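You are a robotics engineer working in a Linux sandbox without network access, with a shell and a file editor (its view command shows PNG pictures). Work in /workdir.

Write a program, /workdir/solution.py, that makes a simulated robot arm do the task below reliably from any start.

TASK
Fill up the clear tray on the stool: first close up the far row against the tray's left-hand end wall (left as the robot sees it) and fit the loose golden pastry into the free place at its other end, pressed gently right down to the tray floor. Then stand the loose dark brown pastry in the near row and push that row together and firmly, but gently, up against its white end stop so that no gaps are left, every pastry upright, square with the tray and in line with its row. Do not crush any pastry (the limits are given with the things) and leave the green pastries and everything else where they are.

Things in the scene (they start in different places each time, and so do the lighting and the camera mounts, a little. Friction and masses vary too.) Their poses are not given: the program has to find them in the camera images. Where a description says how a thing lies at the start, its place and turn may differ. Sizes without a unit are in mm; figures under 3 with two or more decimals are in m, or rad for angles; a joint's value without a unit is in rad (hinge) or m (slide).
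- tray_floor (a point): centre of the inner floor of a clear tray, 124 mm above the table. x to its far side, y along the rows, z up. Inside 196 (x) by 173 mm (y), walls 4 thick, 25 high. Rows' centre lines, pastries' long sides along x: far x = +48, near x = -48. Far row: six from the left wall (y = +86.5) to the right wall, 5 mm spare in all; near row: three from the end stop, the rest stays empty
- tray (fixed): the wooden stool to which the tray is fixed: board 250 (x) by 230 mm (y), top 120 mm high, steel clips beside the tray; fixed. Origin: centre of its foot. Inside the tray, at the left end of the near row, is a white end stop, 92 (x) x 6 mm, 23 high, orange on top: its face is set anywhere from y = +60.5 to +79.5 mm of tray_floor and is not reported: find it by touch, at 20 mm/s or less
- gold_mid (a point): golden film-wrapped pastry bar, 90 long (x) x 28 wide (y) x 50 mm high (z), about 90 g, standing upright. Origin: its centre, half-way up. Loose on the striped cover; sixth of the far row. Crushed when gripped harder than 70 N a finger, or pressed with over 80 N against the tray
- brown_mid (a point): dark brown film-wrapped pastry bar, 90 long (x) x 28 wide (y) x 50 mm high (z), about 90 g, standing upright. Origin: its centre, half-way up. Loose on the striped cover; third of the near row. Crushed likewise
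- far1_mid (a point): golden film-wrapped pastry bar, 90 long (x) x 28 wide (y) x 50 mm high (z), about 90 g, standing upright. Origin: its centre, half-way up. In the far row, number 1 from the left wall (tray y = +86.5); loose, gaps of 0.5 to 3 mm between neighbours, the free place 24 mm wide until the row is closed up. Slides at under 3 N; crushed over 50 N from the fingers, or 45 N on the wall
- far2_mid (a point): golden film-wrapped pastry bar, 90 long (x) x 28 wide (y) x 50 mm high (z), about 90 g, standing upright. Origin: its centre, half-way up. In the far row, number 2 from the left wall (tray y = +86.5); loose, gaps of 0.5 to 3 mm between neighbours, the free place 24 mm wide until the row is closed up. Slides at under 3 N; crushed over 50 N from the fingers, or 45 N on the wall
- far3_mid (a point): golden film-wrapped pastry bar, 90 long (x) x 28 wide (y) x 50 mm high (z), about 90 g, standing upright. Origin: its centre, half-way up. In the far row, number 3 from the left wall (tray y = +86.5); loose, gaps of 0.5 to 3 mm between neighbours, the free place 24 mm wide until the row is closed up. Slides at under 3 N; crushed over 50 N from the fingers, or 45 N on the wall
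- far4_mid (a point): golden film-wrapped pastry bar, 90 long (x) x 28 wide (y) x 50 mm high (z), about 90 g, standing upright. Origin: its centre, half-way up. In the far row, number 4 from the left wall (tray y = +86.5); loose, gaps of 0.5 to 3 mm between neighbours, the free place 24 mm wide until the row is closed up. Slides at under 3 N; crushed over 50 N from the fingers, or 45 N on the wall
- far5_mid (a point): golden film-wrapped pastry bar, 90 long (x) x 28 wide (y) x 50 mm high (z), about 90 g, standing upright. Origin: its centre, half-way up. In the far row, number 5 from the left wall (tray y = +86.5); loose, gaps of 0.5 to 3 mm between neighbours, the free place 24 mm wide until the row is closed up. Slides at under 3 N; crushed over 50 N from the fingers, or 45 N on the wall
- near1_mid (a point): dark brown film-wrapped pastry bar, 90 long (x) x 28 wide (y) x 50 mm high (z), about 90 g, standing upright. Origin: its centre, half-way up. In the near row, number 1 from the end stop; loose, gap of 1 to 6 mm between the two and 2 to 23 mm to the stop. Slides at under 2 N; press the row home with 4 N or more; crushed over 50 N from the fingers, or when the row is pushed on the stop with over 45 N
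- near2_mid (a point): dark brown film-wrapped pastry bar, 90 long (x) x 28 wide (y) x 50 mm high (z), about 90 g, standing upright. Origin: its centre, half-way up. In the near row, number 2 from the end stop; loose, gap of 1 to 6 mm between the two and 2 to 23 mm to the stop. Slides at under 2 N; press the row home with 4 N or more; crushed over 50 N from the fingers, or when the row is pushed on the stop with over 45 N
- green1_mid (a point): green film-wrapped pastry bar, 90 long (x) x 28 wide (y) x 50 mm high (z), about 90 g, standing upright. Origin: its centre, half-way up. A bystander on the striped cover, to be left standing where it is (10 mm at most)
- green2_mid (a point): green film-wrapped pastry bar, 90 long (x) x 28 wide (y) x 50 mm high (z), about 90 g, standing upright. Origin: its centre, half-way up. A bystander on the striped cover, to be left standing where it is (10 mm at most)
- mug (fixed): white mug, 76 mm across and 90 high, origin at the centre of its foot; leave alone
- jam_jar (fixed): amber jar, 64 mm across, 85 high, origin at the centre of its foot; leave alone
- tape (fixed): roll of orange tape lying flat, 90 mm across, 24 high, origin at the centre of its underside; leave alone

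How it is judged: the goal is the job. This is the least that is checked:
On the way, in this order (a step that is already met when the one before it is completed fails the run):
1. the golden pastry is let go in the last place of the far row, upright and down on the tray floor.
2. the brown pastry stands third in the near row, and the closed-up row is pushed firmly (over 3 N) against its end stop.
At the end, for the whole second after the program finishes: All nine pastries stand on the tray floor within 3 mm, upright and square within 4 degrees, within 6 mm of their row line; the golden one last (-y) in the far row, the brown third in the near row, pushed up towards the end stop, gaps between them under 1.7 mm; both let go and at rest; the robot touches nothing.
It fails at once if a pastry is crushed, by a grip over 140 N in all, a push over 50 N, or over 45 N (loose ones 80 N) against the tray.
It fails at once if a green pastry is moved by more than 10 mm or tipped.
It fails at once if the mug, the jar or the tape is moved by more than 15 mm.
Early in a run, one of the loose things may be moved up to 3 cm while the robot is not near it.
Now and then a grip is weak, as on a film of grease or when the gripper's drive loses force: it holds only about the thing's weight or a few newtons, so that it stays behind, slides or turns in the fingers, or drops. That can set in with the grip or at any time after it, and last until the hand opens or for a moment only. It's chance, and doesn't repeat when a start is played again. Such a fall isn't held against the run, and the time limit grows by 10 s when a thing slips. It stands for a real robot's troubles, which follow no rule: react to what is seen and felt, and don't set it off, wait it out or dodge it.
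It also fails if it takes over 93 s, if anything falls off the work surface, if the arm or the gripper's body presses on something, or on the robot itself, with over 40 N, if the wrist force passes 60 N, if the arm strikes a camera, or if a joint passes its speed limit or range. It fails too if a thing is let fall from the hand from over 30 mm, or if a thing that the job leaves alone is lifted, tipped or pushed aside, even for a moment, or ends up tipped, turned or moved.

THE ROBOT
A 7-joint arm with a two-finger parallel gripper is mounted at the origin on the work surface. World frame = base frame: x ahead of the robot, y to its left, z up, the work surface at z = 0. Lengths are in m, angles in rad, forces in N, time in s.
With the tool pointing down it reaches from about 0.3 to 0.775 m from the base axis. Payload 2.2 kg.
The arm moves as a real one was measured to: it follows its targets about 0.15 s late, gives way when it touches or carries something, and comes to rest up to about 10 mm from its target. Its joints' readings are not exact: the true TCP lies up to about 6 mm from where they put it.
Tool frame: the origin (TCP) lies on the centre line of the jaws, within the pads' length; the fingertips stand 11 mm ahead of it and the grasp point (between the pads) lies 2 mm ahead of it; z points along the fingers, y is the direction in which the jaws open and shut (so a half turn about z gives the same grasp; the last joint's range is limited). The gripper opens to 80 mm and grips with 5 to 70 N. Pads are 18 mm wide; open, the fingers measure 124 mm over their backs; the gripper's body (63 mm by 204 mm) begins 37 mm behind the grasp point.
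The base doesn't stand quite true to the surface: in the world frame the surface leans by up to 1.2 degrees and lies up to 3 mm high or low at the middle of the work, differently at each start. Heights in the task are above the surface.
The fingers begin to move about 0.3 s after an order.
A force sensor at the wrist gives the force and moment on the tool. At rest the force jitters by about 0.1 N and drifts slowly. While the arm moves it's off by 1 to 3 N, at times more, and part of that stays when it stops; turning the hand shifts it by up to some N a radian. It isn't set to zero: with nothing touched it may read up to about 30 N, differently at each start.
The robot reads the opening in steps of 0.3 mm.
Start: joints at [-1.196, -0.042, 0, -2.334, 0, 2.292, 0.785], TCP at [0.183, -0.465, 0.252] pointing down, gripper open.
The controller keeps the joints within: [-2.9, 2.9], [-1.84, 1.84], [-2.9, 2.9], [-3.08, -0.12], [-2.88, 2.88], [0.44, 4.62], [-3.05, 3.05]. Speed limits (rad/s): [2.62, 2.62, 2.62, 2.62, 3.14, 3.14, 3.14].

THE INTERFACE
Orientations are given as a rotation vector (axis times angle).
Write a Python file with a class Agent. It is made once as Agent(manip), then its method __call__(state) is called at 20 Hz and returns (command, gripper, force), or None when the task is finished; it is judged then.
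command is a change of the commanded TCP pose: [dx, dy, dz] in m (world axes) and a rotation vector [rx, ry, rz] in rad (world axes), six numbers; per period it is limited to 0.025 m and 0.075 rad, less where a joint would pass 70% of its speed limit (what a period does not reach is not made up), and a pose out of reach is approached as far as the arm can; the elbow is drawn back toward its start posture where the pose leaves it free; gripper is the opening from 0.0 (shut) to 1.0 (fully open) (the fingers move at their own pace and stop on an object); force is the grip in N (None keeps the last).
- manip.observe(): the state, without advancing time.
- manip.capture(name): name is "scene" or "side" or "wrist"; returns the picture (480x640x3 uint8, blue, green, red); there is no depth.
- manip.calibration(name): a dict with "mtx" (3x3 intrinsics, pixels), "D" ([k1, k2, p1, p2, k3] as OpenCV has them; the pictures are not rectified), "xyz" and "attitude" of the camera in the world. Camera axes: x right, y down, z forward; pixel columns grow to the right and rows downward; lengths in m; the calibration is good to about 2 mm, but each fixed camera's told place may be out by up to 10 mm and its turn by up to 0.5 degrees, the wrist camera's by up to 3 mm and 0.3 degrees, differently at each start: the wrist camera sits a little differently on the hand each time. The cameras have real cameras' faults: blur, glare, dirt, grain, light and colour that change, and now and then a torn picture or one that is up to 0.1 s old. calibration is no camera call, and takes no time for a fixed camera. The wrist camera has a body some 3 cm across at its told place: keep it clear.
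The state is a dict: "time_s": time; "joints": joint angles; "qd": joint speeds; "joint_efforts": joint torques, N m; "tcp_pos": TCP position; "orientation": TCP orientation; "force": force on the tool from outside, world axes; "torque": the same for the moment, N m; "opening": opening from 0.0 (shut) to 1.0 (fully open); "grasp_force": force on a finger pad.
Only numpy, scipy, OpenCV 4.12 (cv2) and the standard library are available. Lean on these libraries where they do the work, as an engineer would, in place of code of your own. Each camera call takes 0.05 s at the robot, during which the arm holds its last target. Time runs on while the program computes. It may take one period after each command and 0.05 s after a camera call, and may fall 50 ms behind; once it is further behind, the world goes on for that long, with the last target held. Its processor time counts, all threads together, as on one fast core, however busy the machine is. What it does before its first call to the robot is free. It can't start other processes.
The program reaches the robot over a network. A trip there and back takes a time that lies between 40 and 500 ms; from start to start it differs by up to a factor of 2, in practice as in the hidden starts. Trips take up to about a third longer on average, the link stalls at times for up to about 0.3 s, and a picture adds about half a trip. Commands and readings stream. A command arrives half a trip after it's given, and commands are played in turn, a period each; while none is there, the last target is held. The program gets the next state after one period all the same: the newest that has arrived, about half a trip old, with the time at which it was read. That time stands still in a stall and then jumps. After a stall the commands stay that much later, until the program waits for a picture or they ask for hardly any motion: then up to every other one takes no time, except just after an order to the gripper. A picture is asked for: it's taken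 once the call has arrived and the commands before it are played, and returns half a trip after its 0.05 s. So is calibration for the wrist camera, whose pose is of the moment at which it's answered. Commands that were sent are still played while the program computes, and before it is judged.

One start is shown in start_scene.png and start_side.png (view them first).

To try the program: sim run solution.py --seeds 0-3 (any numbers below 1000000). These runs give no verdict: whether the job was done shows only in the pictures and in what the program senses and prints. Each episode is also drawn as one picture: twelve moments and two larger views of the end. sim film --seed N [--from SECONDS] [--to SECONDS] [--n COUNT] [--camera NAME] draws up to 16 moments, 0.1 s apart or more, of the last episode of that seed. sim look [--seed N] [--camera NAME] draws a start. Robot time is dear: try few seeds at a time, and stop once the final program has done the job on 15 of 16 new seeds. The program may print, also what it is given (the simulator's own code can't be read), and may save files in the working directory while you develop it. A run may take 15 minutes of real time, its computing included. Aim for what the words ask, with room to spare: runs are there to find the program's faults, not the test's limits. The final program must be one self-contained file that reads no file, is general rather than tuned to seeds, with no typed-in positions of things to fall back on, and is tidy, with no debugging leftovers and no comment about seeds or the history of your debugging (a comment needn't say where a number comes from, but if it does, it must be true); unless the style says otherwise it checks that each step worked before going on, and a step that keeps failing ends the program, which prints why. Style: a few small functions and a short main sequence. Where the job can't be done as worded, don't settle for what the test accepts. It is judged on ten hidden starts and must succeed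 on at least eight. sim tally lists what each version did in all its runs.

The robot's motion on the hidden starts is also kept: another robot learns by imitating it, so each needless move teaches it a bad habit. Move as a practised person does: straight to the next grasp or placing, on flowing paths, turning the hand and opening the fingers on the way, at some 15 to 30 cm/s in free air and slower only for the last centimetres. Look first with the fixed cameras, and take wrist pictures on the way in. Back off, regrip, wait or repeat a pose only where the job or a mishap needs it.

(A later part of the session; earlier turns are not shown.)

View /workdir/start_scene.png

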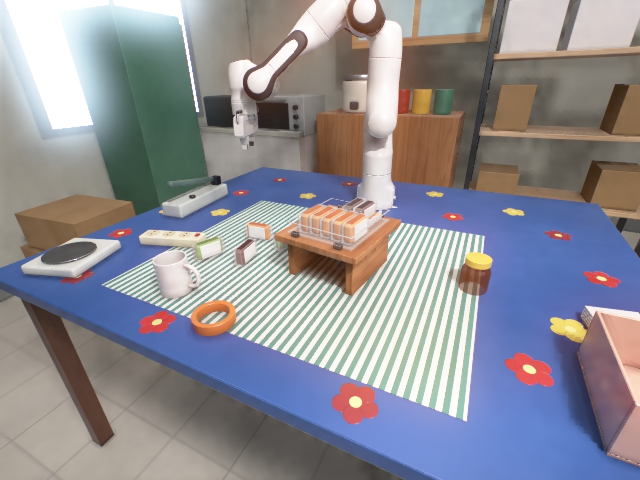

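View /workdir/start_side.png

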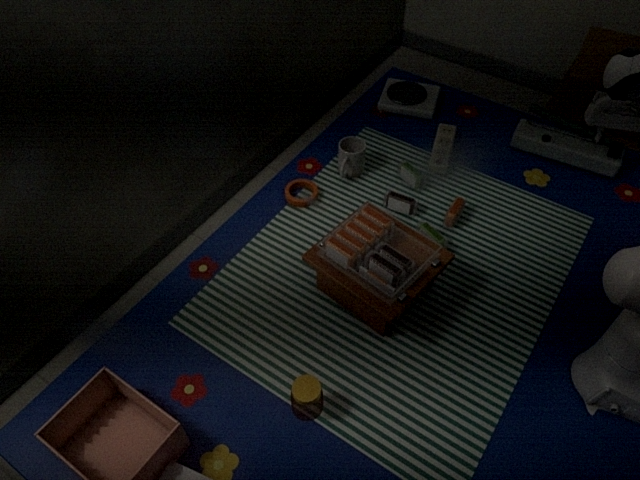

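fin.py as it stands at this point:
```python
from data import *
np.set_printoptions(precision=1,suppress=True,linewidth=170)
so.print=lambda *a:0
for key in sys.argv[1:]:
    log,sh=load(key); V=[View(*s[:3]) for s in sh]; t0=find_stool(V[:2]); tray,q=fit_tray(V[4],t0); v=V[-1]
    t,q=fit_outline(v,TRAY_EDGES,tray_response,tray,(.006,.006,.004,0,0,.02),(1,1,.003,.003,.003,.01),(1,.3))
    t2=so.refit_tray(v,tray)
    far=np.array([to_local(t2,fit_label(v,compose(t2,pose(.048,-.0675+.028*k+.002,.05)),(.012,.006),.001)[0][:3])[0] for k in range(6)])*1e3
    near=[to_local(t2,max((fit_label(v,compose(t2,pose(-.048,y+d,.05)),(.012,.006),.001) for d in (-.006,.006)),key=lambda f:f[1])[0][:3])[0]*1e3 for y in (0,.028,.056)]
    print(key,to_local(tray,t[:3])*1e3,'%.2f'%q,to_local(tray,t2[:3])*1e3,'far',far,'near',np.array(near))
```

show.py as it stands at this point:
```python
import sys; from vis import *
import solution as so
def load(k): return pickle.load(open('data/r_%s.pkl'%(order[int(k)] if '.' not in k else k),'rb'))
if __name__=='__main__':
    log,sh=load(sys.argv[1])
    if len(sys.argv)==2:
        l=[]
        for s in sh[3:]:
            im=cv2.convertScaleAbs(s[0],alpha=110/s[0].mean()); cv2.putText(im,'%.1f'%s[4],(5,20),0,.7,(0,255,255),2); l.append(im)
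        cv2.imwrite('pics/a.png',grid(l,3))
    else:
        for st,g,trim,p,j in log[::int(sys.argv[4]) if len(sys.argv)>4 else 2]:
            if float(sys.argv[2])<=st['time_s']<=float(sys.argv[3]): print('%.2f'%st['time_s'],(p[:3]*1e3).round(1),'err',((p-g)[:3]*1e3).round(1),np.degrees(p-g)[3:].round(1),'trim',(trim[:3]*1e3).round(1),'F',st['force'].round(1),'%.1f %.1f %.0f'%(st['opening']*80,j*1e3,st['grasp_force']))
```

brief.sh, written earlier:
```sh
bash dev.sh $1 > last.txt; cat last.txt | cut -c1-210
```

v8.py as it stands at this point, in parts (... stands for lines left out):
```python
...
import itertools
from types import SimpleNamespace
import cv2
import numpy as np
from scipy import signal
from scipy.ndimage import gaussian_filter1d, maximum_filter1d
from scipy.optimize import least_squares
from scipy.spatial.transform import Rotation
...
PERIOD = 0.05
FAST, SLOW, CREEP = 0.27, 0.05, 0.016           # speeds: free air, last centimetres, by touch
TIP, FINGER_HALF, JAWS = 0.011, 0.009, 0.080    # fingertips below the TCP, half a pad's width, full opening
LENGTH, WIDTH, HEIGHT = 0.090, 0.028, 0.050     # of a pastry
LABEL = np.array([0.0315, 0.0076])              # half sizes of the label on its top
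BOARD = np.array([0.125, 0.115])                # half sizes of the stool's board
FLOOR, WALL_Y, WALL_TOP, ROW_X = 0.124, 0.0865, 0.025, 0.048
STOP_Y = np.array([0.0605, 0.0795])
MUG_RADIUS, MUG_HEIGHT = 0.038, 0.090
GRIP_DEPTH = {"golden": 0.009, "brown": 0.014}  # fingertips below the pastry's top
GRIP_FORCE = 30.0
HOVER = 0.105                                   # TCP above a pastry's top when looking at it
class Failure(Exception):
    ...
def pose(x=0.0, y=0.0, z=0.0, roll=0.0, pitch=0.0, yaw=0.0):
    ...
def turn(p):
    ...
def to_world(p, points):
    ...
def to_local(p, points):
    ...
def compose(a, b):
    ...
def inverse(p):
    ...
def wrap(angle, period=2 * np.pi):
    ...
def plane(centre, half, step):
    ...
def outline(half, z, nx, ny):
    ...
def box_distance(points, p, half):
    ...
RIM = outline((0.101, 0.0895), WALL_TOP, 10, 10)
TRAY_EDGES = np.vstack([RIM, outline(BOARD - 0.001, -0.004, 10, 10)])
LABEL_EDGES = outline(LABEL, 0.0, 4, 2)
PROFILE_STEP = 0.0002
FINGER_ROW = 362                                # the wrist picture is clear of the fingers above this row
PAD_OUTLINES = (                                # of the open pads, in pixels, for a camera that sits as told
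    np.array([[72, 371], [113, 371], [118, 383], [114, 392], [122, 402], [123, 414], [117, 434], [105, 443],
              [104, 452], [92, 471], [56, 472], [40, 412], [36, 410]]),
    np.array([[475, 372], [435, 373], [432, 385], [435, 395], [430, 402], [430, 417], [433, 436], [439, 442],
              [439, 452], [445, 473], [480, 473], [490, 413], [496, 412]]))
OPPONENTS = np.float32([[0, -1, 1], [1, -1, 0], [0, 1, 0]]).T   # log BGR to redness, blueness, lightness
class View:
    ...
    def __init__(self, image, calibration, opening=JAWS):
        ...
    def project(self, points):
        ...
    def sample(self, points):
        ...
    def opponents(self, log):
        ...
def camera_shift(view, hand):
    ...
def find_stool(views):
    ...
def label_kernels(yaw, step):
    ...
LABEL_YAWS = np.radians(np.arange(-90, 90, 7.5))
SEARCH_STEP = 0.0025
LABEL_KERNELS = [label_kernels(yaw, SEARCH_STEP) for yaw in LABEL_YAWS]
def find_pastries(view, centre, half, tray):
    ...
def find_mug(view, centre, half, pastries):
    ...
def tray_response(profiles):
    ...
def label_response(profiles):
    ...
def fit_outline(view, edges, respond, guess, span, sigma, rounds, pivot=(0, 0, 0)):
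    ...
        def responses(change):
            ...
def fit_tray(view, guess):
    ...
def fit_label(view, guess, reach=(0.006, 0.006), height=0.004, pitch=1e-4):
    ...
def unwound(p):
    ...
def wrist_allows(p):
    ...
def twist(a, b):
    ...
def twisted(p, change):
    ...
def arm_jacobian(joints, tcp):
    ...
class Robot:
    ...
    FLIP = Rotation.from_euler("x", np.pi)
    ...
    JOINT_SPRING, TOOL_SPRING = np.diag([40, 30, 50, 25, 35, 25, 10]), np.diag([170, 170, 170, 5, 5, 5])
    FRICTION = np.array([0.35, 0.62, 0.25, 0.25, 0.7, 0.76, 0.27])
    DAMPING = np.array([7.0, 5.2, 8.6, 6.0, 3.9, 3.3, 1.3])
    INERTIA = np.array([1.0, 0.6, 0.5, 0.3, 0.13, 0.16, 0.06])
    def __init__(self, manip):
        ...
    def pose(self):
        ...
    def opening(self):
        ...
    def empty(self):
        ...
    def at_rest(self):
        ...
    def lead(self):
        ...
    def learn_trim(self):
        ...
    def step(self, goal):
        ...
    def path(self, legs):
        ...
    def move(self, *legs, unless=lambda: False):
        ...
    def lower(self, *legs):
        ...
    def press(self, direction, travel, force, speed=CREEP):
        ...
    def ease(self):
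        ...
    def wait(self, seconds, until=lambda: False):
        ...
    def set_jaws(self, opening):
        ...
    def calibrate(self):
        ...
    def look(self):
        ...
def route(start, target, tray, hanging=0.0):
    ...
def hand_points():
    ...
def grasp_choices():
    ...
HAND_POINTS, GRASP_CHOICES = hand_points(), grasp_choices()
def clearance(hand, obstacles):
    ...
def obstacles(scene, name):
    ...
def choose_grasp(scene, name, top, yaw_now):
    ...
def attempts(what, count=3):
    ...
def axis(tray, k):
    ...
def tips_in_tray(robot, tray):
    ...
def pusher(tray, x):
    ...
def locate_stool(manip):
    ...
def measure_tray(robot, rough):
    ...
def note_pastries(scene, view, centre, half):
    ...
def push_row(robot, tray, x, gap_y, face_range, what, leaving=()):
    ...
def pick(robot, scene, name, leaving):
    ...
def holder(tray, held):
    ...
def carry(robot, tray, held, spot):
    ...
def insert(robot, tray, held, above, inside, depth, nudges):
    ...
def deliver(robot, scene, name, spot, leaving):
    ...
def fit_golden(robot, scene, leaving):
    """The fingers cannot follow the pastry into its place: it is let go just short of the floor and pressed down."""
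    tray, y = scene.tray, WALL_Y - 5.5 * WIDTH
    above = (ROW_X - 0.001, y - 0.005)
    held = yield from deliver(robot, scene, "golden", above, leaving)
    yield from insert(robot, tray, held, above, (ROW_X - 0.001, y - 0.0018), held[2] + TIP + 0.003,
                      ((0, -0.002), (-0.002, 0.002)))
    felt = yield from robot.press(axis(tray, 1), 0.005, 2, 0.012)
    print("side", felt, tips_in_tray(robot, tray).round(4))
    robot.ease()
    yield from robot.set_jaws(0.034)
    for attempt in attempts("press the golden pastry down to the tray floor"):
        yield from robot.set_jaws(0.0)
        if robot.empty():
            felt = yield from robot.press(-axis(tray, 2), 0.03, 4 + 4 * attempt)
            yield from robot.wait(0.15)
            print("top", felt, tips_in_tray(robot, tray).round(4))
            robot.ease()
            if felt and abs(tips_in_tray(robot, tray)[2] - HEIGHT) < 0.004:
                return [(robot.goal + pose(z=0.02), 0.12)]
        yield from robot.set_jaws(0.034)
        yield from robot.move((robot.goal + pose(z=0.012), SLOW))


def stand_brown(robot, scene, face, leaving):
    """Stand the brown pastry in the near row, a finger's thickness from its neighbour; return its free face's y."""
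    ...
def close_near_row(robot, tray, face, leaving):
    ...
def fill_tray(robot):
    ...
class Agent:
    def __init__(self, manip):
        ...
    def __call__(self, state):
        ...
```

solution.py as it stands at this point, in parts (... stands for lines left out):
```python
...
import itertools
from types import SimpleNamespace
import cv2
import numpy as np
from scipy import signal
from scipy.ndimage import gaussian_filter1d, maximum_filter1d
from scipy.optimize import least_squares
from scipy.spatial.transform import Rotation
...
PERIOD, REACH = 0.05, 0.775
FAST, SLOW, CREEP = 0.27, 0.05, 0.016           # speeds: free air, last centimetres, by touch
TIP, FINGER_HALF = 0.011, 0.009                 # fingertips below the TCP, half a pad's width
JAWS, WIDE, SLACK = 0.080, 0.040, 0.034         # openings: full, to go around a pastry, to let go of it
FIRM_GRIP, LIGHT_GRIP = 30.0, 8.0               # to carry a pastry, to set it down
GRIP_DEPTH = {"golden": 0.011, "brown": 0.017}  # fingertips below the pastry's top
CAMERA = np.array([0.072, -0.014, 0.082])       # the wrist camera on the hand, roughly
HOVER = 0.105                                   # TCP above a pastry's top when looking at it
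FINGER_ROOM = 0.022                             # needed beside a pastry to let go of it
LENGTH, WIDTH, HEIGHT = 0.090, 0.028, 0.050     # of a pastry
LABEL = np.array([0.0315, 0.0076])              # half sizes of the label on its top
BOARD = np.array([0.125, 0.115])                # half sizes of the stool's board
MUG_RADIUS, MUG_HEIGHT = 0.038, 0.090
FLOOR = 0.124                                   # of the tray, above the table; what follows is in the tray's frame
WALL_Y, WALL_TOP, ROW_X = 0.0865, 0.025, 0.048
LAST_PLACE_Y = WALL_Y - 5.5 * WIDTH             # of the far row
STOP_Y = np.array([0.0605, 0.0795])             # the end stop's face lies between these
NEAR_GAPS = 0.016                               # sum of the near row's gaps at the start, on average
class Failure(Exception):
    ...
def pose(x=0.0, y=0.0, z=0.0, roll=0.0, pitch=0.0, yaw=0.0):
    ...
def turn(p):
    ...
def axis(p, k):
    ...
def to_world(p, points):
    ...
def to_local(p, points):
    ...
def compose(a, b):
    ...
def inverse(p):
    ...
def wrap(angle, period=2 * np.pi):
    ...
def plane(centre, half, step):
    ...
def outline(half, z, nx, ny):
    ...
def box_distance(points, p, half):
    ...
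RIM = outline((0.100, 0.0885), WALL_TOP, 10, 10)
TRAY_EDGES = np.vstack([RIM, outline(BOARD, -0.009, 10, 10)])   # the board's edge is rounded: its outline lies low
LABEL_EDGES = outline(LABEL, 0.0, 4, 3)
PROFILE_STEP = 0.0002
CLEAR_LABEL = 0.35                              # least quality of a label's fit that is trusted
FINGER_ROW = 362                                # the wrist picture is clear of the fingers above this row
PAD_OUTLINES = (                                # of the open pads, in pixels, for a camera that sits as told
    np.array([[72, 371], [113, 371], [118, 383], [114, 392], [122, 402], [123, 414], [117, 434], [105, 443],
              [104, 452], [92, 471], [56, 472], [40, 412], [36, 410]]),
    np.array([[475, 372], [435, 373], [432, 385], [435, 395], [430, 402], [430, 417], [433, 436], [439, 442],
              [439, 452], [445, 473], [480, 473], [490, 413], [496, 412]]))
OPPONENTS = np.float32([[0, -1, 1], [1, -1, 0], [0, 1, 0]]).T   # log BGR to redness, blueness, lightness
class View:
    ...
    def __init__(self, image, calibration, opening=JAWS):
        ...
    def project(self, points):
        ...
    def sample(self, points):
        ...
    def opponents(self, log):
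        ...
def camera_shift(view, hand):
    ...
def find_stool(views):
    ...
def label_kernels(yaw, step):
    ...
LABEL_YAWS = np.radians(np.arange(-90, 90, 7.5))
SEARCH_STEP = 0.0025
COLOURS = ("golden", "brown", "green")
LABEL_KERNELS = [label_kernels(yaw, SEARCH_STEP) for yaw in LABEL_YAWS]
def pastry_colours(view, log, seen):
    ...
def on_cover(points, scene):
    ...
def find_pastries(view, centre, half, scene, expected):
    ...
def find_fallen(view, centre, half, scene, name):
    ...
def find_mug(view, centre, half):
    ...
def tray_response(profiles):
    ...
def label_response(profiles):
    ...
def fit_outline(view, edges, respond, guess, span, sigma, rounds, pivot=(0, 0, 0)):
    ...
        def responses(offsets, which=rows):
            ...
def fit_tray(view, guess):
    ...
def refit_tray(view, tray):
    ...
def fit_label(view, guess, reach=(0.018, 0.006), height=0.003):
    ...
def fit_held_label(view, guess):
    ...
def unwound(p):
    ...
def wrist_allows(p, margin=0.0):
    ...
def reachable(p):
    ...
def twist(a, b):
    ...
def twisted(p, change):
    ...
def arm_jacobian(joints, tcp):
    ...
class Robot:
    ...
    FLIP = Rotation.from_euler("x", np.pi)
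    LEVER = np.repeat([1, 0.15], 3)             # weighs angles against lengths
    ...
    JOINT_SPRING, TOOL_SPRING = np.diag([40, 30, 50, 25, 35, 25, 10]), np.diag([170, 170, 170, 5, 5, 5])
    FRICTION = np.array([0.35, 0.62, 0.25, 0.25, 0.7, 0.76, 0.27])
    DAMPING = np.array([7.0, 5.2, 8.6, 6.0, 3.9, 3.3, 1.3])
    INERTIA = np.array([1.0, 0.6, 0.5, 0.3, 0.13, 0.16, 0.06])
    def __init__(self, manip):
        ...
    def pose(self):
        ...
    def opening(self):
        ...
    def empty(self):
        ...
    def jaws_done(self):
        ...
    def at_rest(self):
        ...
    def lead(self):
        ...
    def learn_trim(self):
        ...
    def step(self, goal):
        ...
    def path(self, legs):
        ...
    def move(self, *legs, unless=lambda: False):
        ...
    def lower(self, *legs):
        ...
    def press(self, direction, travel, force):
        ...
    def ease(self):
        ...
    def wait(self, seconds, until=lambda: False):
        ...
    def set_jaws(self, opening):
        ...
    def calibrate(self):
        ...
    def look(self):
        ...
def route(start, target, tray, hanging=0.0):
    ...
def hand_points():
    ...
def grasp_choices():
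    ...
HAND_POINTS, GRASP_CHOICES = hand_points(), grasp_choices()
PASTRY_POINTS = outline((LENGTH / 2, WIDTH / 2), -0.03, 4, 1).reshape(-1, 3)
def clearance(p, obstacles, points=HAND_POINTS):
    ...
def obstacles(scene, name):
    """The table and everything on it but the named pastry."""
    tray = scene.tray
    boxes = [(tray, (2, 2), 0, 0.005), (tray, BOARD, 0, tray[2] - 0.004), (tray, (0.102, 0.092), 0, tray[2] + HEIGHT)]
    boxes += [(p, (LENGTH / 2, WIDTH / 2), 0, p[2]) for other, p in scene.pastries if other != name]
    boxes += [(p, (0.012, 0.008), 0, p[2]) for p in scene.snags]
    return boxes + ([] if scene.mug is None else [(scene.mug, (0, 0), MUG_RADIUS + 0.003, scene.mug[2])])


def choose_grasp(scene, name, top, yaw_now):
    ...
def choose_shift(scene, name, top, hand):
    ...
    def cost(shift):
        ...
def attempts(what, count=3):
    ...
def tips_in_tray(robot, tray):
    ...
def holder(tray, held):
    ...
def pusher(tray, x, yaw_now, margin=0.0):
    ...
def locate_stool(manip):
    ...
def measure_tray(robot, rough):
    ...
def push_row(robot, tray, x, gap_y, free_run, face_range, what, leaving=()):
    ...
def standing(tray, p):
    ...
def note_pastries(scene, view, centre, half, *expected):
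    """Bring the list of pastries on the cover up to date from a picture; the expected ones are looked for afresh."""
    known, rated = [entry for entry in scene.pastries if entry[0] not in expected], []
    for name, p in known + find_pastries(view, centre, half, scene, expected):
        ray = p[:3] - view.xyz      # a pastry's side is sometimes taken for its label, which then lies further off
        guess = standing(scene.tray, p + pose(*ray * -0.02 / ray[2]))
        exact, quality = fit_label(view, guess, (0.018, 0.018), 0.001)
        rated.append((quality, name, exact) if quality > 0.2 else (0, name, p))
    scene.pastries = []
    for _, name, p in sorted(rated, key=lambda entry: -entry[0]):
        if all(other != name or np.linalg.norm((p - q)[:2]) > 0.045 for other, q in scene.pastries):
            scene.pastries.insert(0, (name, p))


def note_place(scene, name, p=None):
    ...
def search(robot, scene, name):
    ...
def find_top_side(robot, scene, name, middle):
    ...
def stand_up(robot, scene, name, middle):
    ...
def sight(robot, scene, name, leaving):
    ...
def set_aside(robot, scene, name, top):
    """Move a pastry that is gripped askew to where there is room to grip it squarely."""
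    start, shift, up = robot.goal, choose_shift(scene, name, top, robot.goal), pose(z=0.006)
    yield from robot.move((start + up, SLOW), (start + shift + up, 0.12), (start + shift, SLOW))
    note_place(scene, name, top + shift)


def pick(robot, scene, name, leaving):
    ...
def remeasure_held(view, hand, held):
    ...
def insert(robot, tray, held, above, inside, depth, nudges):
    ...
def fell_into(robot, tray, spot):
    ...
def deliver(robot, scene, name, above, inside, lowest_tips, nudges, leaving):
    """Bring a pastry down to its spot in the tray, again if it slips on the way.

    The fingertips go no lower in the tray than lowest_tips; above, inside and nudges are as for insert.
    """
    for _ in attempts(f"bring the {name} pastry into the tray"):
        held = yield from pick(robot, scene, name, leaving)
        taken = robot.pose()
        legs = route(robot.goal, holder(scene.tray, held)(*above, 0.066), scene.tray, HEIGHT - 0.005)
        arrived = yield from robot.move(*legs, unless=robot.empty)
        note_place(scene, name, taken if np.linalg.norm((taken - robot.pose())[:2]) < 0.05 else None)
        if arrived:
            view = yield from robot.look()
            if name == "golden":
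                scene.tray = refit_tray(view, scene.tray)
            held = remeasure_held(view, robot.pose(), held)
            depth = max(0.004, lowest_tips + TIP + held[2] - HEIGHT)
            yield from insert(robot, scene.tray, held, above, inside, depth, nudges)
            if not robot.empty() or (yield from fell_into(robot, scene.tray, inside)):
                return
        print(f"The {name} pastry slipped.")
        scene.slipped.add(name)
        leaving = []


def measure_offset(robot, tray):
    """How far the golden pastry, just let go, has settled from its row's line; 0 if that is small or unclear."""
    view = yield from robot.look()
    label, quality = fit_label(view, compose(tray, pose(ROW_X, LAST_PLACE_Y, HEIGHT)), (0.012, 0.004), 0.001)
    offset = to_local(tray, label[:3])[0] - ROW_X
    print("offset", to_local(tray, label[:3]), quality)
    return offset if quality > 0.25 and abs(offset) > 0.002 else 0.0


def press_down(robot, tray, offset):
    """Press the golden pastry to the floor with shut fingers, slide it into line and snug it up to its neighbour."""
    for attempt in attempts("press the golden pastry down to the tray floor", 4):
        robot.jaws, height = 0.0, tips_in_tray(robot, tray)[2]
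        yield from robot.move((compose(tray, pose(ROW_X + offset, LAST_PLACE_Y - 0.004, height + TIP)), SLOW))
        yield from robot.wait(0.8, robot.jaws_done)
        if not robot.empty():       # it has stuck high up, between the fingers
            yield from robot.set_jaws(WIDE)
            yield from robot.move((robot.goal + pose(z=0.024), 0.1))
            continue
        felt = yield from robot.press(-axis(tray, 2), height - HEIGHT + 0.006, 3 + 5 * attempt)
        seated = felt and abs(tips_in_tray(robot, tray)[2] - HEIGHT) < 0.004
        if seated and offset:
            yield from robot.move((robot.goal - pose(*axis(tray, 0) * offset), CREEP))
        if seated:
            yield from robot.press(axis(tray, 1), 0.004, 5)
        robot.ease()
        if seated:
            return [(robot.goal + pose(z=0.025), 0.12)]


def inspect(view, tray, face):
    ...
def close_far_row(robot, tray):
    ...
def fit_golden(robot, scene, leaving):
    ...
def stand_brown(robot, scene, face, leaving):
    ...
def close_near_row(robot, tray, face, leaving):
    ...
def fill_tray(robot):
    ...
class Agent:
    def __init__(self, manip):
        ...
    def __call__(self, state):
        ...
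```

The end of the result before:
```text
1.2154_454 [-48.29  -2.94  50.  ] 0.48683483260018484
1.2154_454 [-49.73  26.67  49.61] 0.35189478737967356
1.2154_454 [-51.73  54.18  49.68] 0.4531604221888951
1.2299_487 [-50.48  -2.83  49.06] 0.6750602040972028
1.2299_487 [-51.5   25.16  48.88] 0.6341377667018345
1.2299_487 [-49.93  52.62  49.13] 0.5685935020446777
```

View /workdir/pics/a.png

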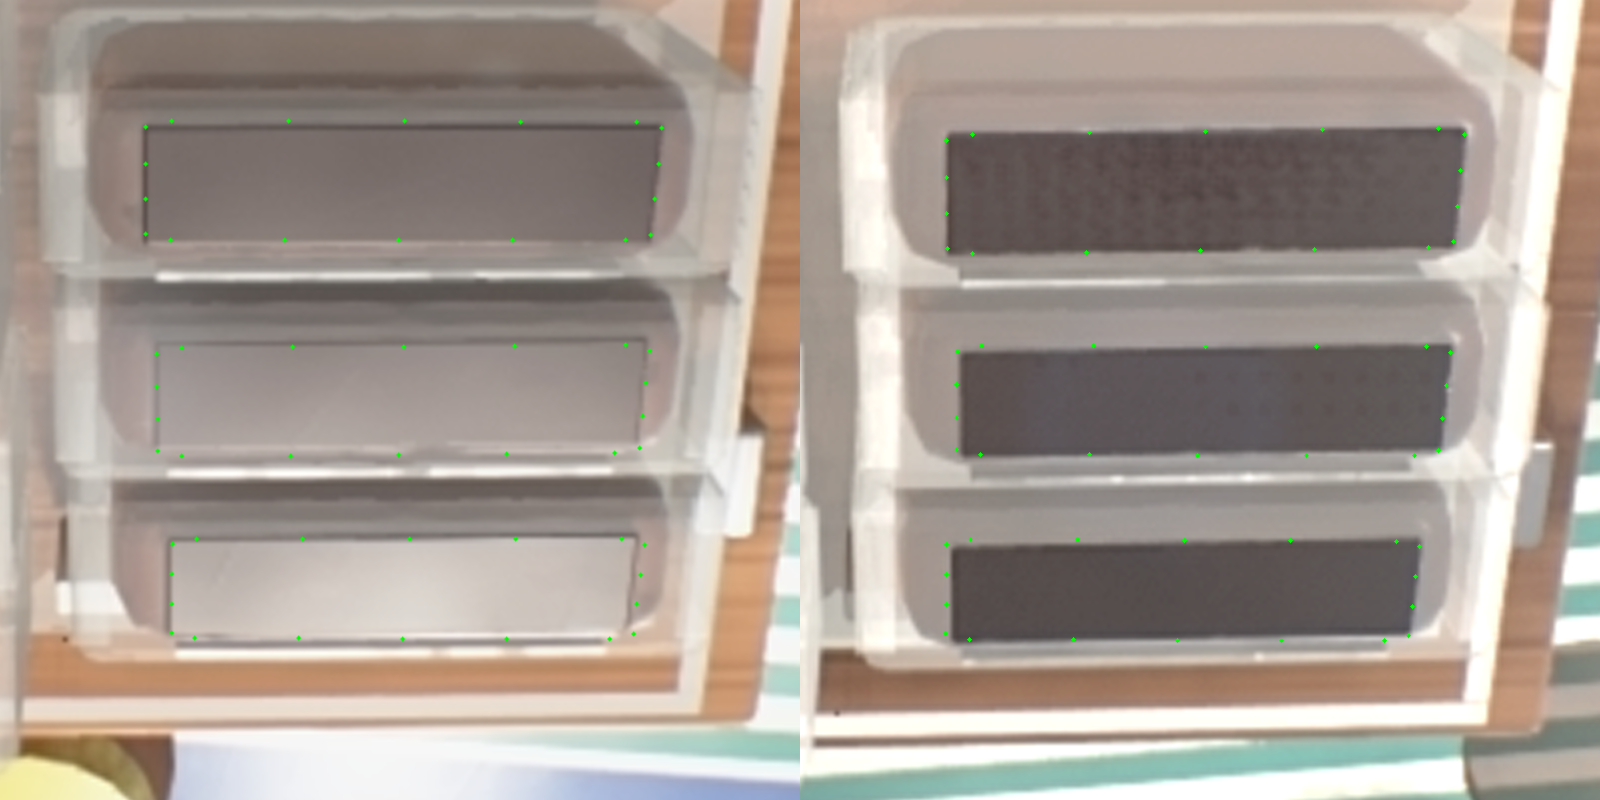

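```bash
cd /workdir && python3 - <<'E'
s=open('solution.py').read()
def rep(a,b):
    global s
    assert s.count(a)==1,a
    s=s.replace(a,b)
rep('    print("offset", to_local(tray, label[:3]), quality)\n','')
rep('if quality > 0.2 else (0, name, p)','if quality > 0.23 else (0, name, p)')
rep('pastry into the tray"):','pastry into the tray", 5):')
rep('''        if seated and offset:
            yield from robot.move((robot.goal - pose(*axis(tray, 0) * offset), CREEP))
        if seated:
            yield from robot.press(axis(tray, 1), 0.004, 5)
        robot.ease()
        if seated:
            return [(robot.goal + pose(z=0.025), 0.12)]
''','''        if felt and abs(tips_in_tray(robot, tray)[2] - HEIGHT) < 0.004:
            if offset:
                yield from robot.move((robot.goal - pose(*axis(tray, 0) * offset), CREEP))
            yield from robot.press(axis(tray, 1), 0.004, 5)
            robot.ease()
            return [(robot.goal + pose(z=0.025), 0.12)]
        robot.ease()
''')
rep('''        seated = felt and abs(tips_in_tray(robot, tray)[2] - HEIGHT) < 0.004
''','')
rep('''"""The table and everything on it but the named pastry."""''','''"""The table and everything on it but the named pastry, and the snags: places where a finger has met something."""''')
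open('solution.py','w').write(s)
E
awk 'length>120' solution.py; grep -n "print(" solution.py; sim run solution.py --seeds 204-207 | sed 's/peaks (.*limit)/peaks/'
```

```text
885:        print(f"The {name} pastry slipped.")
974:        print(figures)
995:    print("The tray is filled.")
1008:            print(f"Stopped: {failure}.")
seed 204: ran (41.38 s, 0.85 s of it while the program computed)
  peaks: {'wrist_N': 10.32, 'joint_speed': 0.44}
  printed:
    Seen at most 0.9 degrees askew and 1.9 mm out of line; widest near gap -0.0 mm.
    The tray is filled.
seed 205: ran (43.24 s, 0.8 s of it while the program computed)
  peaks: {'wrist_N': 10.95, 'joint_speed': 0.44}
  printed:
    Seen at most 0.9 degrees askew and 1.9 mm out of line; widest near gap 0.0 mm.
    The tray is filled.
seed 206: ran (49.21 s, 0.98 s of it while the program computed)
  peaks: {'wrist_N': 17.4, 'joint_speed': 0.37}
  printed:
    Seen at most 0.9 degrees askew and 3.3 mm out of line; widest near gap 0.3 mm.
    The tray is filled.
seed 207: ran (40.53 s, 0.82 s of it while the program computed)
  peaks: {'wrist_N': 11.89, 'joint_speed': 0.42}
  printed:
    Seen at most 0.6 degrees askew and 2.3 mm out of line; widest near gap 0.4 mm.
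    The tray is filled.
seed 204 drawn, picture: /workdir/pics/film_96_204.png
seed 205 drawn, picture: /workdir/pics/film_96_205.png
seed 206 drawn, picture: /workdir/pics/film_96_206.png
seed 207 drawn, picture: /workdir/pics/film_96_207.png
4 run
```

View /workdir/pics/film_96_206.png

```bash
cd /workdir && sim run solution.py --seeds 208-211 | sed 's/peaks (.*limit)/peaks/'
```

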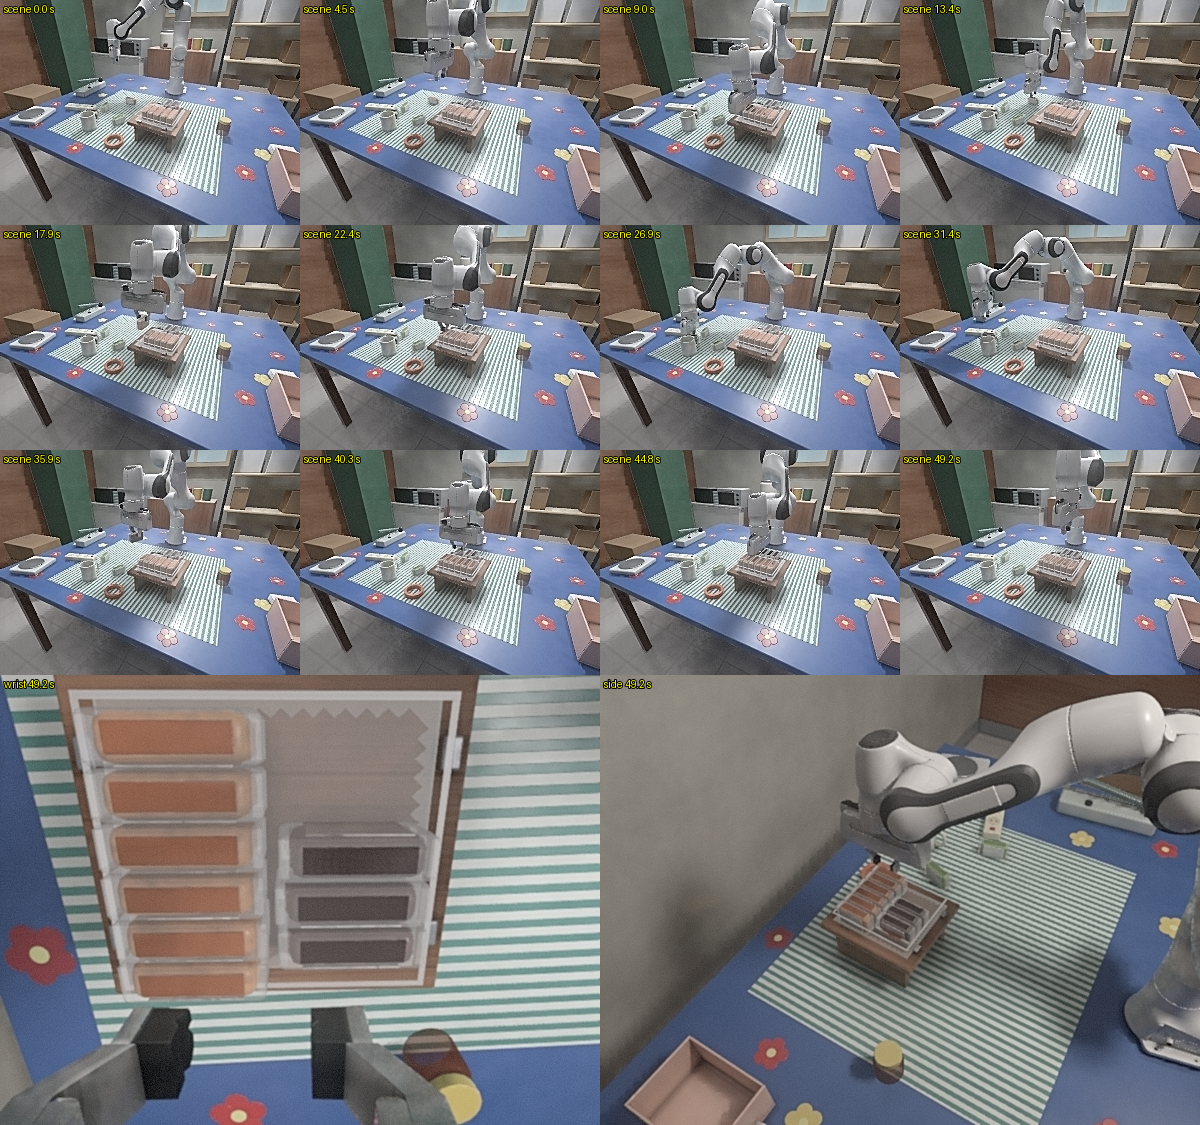

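```text
seed 208: ran (43.99 s, 0.77 s of it while the program computed)
  peaks: {'wrist_N': 10.93, 'joint_speed': 0.48}
  printed:
    Seen at most 0.5 degrees askew and 3.2 mm out of line; widest near gap 0.2 mm.
    The tray is filled.
seed 209: ran (42.52 s, 0.78 s of it while the program computed)
  peaks: {'wrist_N': 12.08, 'joint_speed': 0.49}
  printed:
    Seen at most 0.4 degrees askew and 2.0 mm out of line; widest near gap 0.2 mm.
    The tray is filled.
seed 210: ran (41.52 s, 0.83 s of it while the program computed)
  peaks: {'wrist_N': 10.2, 'joint_speed': 0.39}
  printed:
    Seen at most 0.4 degrees askew and 1.4 mm out of line; widest near gap 0.4 mm.
    The tray is filled.
seed 211: ran (45.75 s, 0.82 s of it while the program computed)
  peaks: {'wrist_N': 10.56, 'joint_speed': 0.35}
  printed:
    Seen at most 0.7 degrees askew and 4.7 mm out of line; widest near gap -0.1 mm.
    The tray is filled.
seed 208 drawn, picture: /workdir/pics/film_100_208.png
seed 209 drawn, picture: /workdir/pics/film_100_209.png
seed 210 drawn, picture: /workdir/pics/film_100_210.png
seed 211 drawn, picture: /workdir/pics/film_100_211.png
4 run
```

```bash
cd /workdir && sim film --seed 206 --from 26 --to 33.5 --n 16 --camera wrist; cp pics/$(ls -t pics | head -1) pics/a.png
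```

View /workdir/pics/a.png

View /workdir/pics/film_100_211.png

```text
picture: /workdir/pics/part_9_206.png
```

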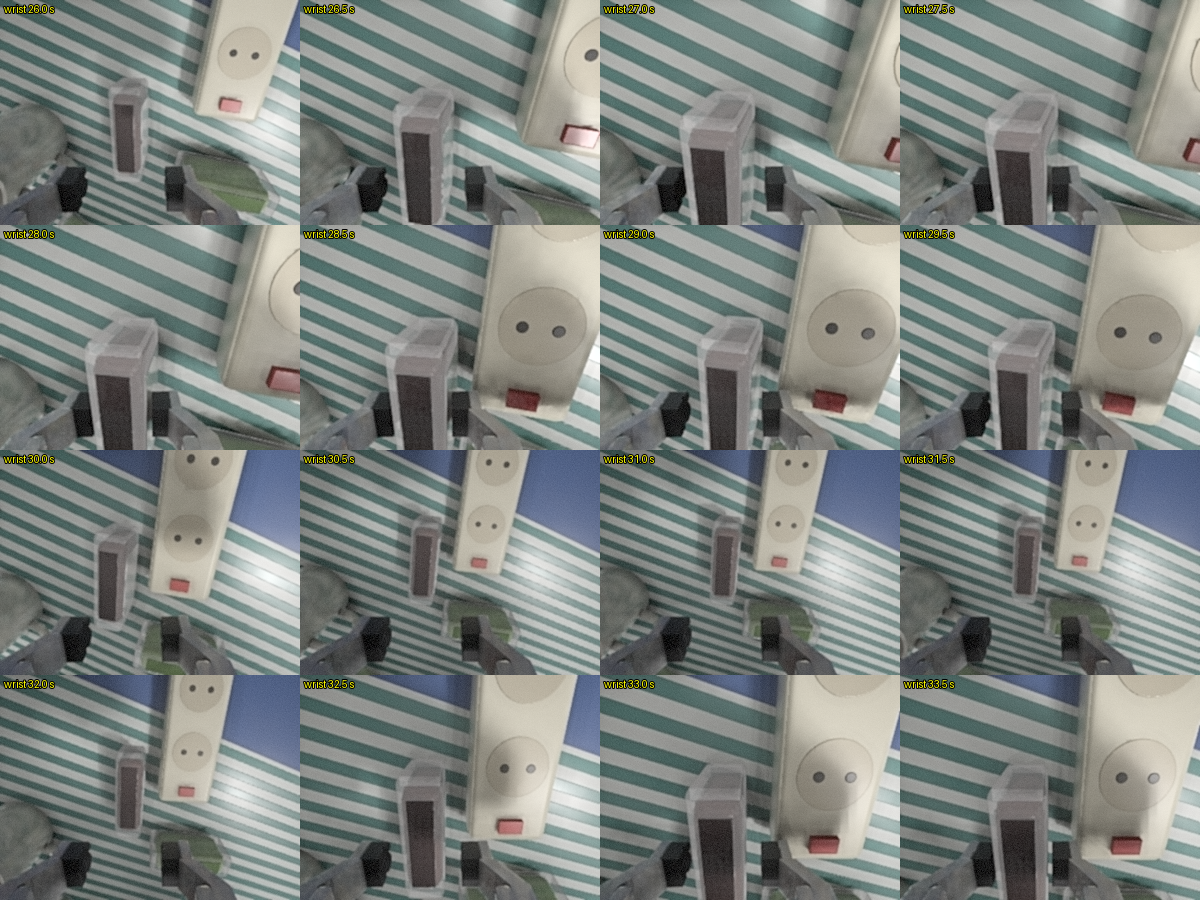

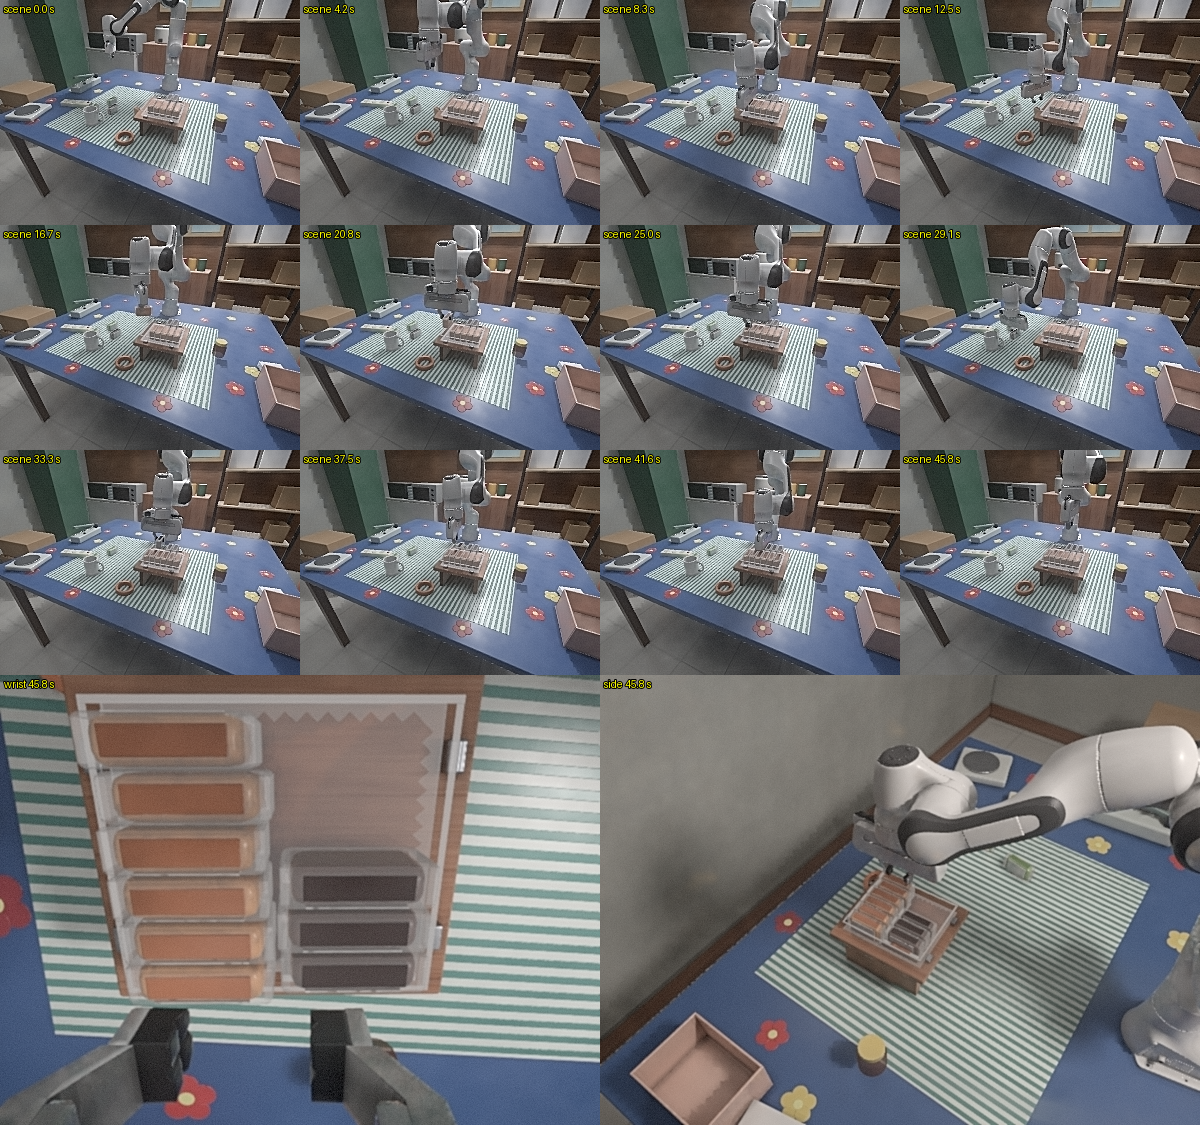

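```bash
cd /workdir && cat solution.py tail.py | sed 's/^    offset = to_local(tray, label\[:3\])\[0\] - ROW_X/&; print("offset",to_local(tray,label[:3]),quality)/' > dev.py && sim run dev.py --seeds 206,211 | grep -v drawn | sed 's/peaks (.*limit)/peaks/'
```

```text
seed 206: ran (49.13 s, 0.96 s of it while the program computed)
  peaks: {'wrist_N': 17.98, 'joint_speed': 0.39}
  printed:
    16.11 DIP 7.3488 27.6343
    20.18 offset [ 0.0461 -0.0661  0.0491] 0.5894
    47.68 Seen at most 0.8 degrees askew and 2.1 mm out of line; widest near gap -0.1 mm.
    47.68 The tray is filled.
    47.68 key 1.2177_371
seed 211: ran (45.74 s, 0.79 s of it while the program computed)
  peaks: {'wrist_N': 11.04, 'joint_speed': 0.35}
  printed:
    22.46 offset [ 0.0522 -0.0663  0.0494] 0.578
    44.30 Seen at most 0.7 degrees askew and 5.3 mm out of line; widest near gap 0.5 mm.
    44.30 The tray is filled.
    44.30 key 1.2455_453
2 run
```

```bash
cd /workdir && python3 fin.py 1.2455_453 1.2177_371; python3 show.py 1.2455_453 22.3 26.2 3; python3 - <<'E'
from show import *
log,sh=load('1.2177_371'); F=np.array([l[0]['force'] for l in log]); d=np.linalg.norm(F-np.median(F,0),axis=1)
for k in np.argsort(-d)[:8]: print(round(log[k][0]['time_s'],2),d[k].round(1),(F[k]-np.median(F,0)).round(1),log[k][3].round(3),log[k][0]['grasp_force'])
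E
```

```text
1.2455_453 [-0.  -0.   1.9] 0.44 [0.3 0.8 0.1] far [53.1 46.1 49.3 47.8 45.6 46.6] near [-48.6 -46.9 -48.1]
1.2177_371 [-0.   0.8  1.2] 0.43 [0.3 0.7 0.1] far [46.3 46.3 47.6 48.4 47.5 48.9] near [-50.1 -48.2 -49.5]
22.34 [673.6  80.3 190.9] err [ 0.2  1.6 -1.9] [-0.3 -0.2 -0.4] trim [1.9 3.5 4.6] F [ -6.7 -10.   -8.7] 33.9 0.0 0
22.61 [673.9  80.1 191.3] err [ 2.2  2.1 -1.2] [-0.2 -0.3 -0.4] trim [1.8 3.1 5.1] F [ -6.5 -10.2  -9.2] 33.9 0.0 0
22.76 [674.   79.8 191.3] err [ 7.3  4.1 -0.5] [-0.2 -0.3 -0.5] trim [1.6 2.7 5.6] F [ -6.5 -10.   -9. ] 33.9 0.0 0
22.91 [674.   78.6 193.5] err [11.9  4.9  2.5] [-0.2 -0.4 -0.5] trim [1.4 2.6 5.7] F [-6.2 -9.9 -9.2] 27.0 0.0 0
23.06 [669.   74.9 196.4] err [8.1 1.8 5.5] [-0.  -0.2  0.2] trim [1.4 3.  4.8] F [ -6.6 -10.1  -8.9] 12.8 0.0 0
23.21 [664.5  72.  195.2] err [ 3.6 -1.2  5.1] [0.2 0.2 0.6] trim [1.2 3.7 3.9] F [ -6.6 -10.5  -9.2] 1.2 0.0 0
23.36 [663.3  71.9 193.8] err [ 2.4 -1.3  6.1] [0.3 0.4 0.7] trim [1.1 4.3 3.9] F [ -6.6 -10.3  -9.3] 0.6 0.0 0
23.51 [662.9  71.9 192.5] err [ 2.  -1.3  7.3] [0.4 0.3 0.6] trim [0.6 4.8 3.9] F [ -6.5 -10.1  -8.9] 0.6 0.0 0
23.66 [661.4  71.8 188.8] err [ 0.4 -1.4  5.9] [0.4 0.3 0.6] trim [0.3 5.2 3.9] F [-6.3 -9.8 -9.4] 0.6 0.0 0
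23.81 [661.3  71.8 188. ] err [ 0.7 -1.3  5.2] [0.4 0.3 0.6] trim [0.2 5.6 3.9] F [ -8.6 -10.3  -4.1] 0.6 0.0 2
23.96 [661.3  71.9 188. ] err [ 2.  -1.2  5.2] [0.4 0.3 0.6] trim [0.1 5.9 3.9] F [ -9.  -11.   -2.8] 0.6 0.0 3
24.11 [661.3  72.  188. ] err [ 3.9 -1.   5.2] [0.4 0.2 0.7] trim [-0.1  6.3  3.9] F [ -8.8 -11.5  -3.3] 0.6 0.0 3
24.26 [661.   72.4 188.1] err [ 4.3 -0.5  5.3] [ 0.4 -0.2  0.7] trim [-0.2  6.6  3.9] F [ -6.  -11.7  -6.5] 0.6 0.0 1
24.41 [660.9  72.4 188.1] err [ 4.3 -1.3  5.2] [ 0.4 -0.5  0.6] trim [-0.4  6.8  3.9] F [ -5.1 -11.9  -6.3] 0.6 0.0 1
24.56 [660.9  72.5 188.1] err [ 4.4 -3.6  5.3] [ 0.4 -0.5  0.4] trim [-1.   6.7  3.9] F [ -5.  -12.3  -6.5] 0.6 0.0 1
24.71 [660.8  73.6 188.1] err [ 4.4 -4.8  5.3] [ 0.3 -0.5 -0.2] trim [-2.2  6.6  3.9] F [ -5.8 -13.5  -5.5] 0.6 0.0 2
24.86 [660.1  78.5 188.2] err [ 3.6  2.1 -0.6] [ 0.2 -0.5 -1.2] trim [-3.3  6.4  3.9] F [ -6.1 -14.8  -5.7] 0.6 40.0 2
25.01 [659.3  82.7 188.5] err [ 2.9  6.6 -7.4] [ 0.1 -0.6 -1.3] trim [-4.2  4.8  3.8] F [ -6.4 -10.   -9.6] 0.6 40.0 0
25.16 [657.5  83.9 190.8] err [  3.9  15.8 -15.6] [ 0.  -0.3 -0.8] trim [-4.8  2.7  3.8] F [ -5.8 -10.1  -9.6] 0.6 40.0 0
25.31 [652.9  79.7 200.8] err [ 9.  39.3 -5.5] [-0.2  0.6  0.2] trim [-4.3  1.4  3.7] F [ -6.3 -10.1  -9.4] 12.2 40.0 0
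25.46 [647.9  63.4 212.8] err [17.2 60.4  9.2] [-0.2  0.6  2.1] trim [-3.9  1.   3.3] F [-5.2 -8.3 -8.5] 26.7 40.0 0
25.61 [634.6  29.9 211.8] err [17.3 64.5 11.9] [0.4 0.7 3.1] trim [-3.6  0.8  2.8] F [ -5.3 -10.1  -8.5] 38.9 40.0 0
25.76 [620.7  -8.4 205.3] err [15.9 62.1 17.3] [0.6 0.5 3.4] trim [-3.3  0.8  2.7] F [-6.7 -9.4 -9.9] 39.8 40.0 0
25.91 [609.  -44.7 199.4] err [16.8 61.4 25. ] [0.6 0.2 3.4] trim [-3.1  0.7  2.6] F [-5.9 -9.7 -8.7] 40.1 40.0 0
26.06 [597.2 -80.  187.6] err [18.  63.1 22.7] [ 0.5 -0.   3.5] trim [-2.9  0.7  2.4] F [ -5.9 -10.   -9.2] 40.1 40.0 0
29.08 18.4 [ 7.4 10.9 12.9] [ 0.62 -0.37  0.05  0.19 -0.   -1.15] 6.2468751630513
29.03 18.3 [ 8.3 10.7 12.3] [ 0.62 -0.37  0.05  0.19 -0.   -1.15] 6.130635882818751
28.98 17.9 [ 8.  10.1 12.5] [ 0.62 -0.37  0.05  0.2  -0.   -1.15] 6.172776228268049
28.93 17.5 [ 7.7  9.7 12.3] [ 0.62 -0.37  0.05  0.2  -0.   -1.16] 6.1353695263460395
28.88 16.4 [ 7.4  8.8 11.7] [ 0.62 -0.37  0.05  0.2  -0.   -1.16] 5.860643463161068
28.83 15.5 [ 7.1  8.3 10.9] [ 0.62 -0.37  0.05  0.2  -0.   -1.16] 5.4750168666942045
29.13 15.4 [ 5.8  9.9 10.3] [ 0.62 -0.37  0.05  0.19 -0.   -1.15] 4.8277734240400605
28.78 14.7 [ 6.6  7.6 10.7] [ 0.62 -0.37  0.05  0.2  -0.   -1.16] 5.18895660788985
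```

```bash
cd /workdir && python3 - <<'E'
s=open('solution.py').read()
def rep(a,b):
    global s
    assert s.count(a)==1,a
    s=s.replace(a,b)
rep('''                yield from robot.move((robot.goal - pose(*axis(tray, 0) * offset), CREEP))
''','''                yield from robot.move((robot.goal - pose(*axis(tray, 0) * offset), CREEP))
                yield from robot.wait(1.5, lambda: np.sign(offset) * (tips_in_tray(robot, tray)[0] - ROW_X) < 0.0015)
''')
rep('''    yield from robot.move((start + up, SLOW), (start + shift + up, 0.12), (start + shift, SLOW))
    note_place(scene, name, top + shift)''','''    yield from robot.lower((start + up, SLOW), (start + shift + up, 0.12), (start + shift, SLOW))
    note_place(scene, name, top + robot.goal - start)''')
open('solution.py','w').write(s)
E
awk 'length>120' solution.py; bash brief.sh 206,211; python3 fin.py 1.2455_453 1.2177_371; python3 show.py 1.2455_453 23.6 26.4 3
```

```text
seed 206: ran (49.32 s, 1.0 s of it while the program computed)
  peaks: {'wrist_N': 11.15, 'joint_speed': 0.39}
  printed:
    47.84 Seen at most 0.7 degrees askew and 1.7 mm out of line; widest near gap 0.1 mm.
    47.84 The tray is filled.
    47.84 key 1.2177_371
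seed 211: ran (46.6 s, 0.82 s of it while the program computed)
  peaks: {'wrist_N': 11.4, 'joint_speed': 0.35}
  printed:
    45.15 Seen at most 0.5 degrees askew and 2.1 mm out of line; widest near gap 0.4 mm.
    45.15 The tray is filled.
    45.15 key 1.2455_453
2 run
1.2455_453 [ 0.2 -0.2  2.2] 0.46 [0.3 1.  0.1] far [49.9 46.2 49.2 48.1 45.6 46.7] near [-48.5 -46.  -47.2]
1.2177_371 [-0.1  0.5  1.2] 0.44 [0.2 0.4 0.1] far [49.3 46.6 47.6 48.4 47.2 48.9] near [-49.6 -48.4 -49.5]
23.69 [661.2  72.  188. ] err [ 0.4 -1.2  5.7] [0.3 0.2 0.5] trim [0.3 5.4 4.1] F [ -8.6 -10.6  -3.6] 0.6 0.0 3
23.84 [661.2  72.  188. ] err [ 1.8 -1.1  5.7] [0.3 0.2 0.5] trim [0.2 5.7 4.1] F [ -8.8 -10.7  -3. ] 0.6 0.0 3
23.99 [661.2  72.1 188. ] err [ 3.7 -0.9  5.7] [0.3 0.2 0.5] trim [0.2 6.1 4.1] F [ -9.  -11.3  -2.9] 0.6 0.0 3
24.14 [661.   72.2 188.1] err [ 4.2 -0.7  5.8] [ 0.3 -0.1  0.5] trim [0.1 6.4 4.1] F [ -6.2 -11.2  -6. ] 0.6 0.0 1
24.29 [660.6  73.  188.1] err [3.8 0.1 5.8] [ 0.3 -0.4  0.5] trim [0.  6.5 4.1] F [ -6.  -11.1  -6. ] 0.6 0.0 2
24.44 [660.5  73.1 188.1] err [3.8 0.2 5.8] [ 0.3 -0.4  0.6] trim [-0.6  6.5  4.1] F [ -5.8 -11.4  -6. ] 0.6 0.0 2
24.59 [660.5  73.1 188.1] err [3.8 0.2 5.8] [ 0.3 -0.4  0.5] trim [-1.6  6.4  4.1] F [ -5.7 -11.4  -6. ] 0.6 0.0 2
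24.74 [660.5  73.1 188.1] err [3.7 0.2 5.8] [ 0.3 -0.4  0.4] trim [-2.7  6.4  4.1] F [ -5.  -11.5  -5.9] 0.6 0.0 1
24.89 [660.2  73.1 188.1] err [3.4 0.2 5.8] [ 0.2 -0.4  0.2] trim [-3.8  6.3  4.1] F [ -4.9 -11.8  -6.2] 0.6 0.0 2
25.04 [659.3  73.1 188.1] err [2.6 0.2 5.8] [ 0.2 -0.4  0.1] trim [-4.6  6.3  4.1] F [ -4.8 -11.8  -6.4] 0.6 0.0 2
25.19 [658.4  73.  188.1] err [1.7 0.1 5.8] [ 0.1 -0.3  0. ] trim [-5.2  6.2  4.1] F [ -5.2 -11.6  -5.9] 0.6 0.0 2
25.34 [657.7  73.  188.1] err [ 1.1 -2.3  5.8] [ 0.1 -0.3 -0. ] trim [-5.6  6.2  4.1] F [ -4.9 -11.6  -5.9] 0.6 0.0 2
25.49 [657.4  73.3 188. ] err [ 0.9 -4.4  5.8] [ 0.1 -0.2 -0.2] trim [-5.8  6.2  4.1] F [ -5.1 -13.4  -5.7] 0.6 0.0 2
25.64 [657.   75.8 188.1] err [ 0.7 -4.3  5.8] [-0.  -0.2 -1.2] trim [-6.   6.2  4.1] F [ -5.7 -14.5  -5.3] 0.6 0.0 2
25.79 [656.4  80.4 188.2] err [-0.   2.9 -1.9] [-0.1 -0.3 -1.4] trim [-6.   5.7  4.1] F [ -5.8 -14.1  -4.4] 0.6 40.0 2
25.94 [656.1  83.6 188.8] err [  0.1   7.3 -11.1] [-0.1 -0.3 -1.1] trim [-5.9  4.2  4. ] F [-6.5 -9.8 -9.2] 0.6 40.0 0
26.09 [652.7  83.9 192.8] err [  1.7  21.7 -14.7] [-0.2  0.4 -0.5] trim [-5.4  2.4  4. ] F [ -6.4  -9.4 -10.2] 3.3 40.0 0
26.24 [649.5  77.9 205.8] err [ 9.9 48.5  0.8] [-0.5  1.   0.8] trim [-4.3  1.4  3.8] F [-5.7 -8.6 -8.9] 16.9 40.0 0
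26.39 [642.7  55.  214.2] err [16.5 63.5 11.3] [-0.1  1.1  2.5] trim [-3.8  1.1  3.2] F [-5.9 -9.4 -8.5] 31.8 40.0 0
```

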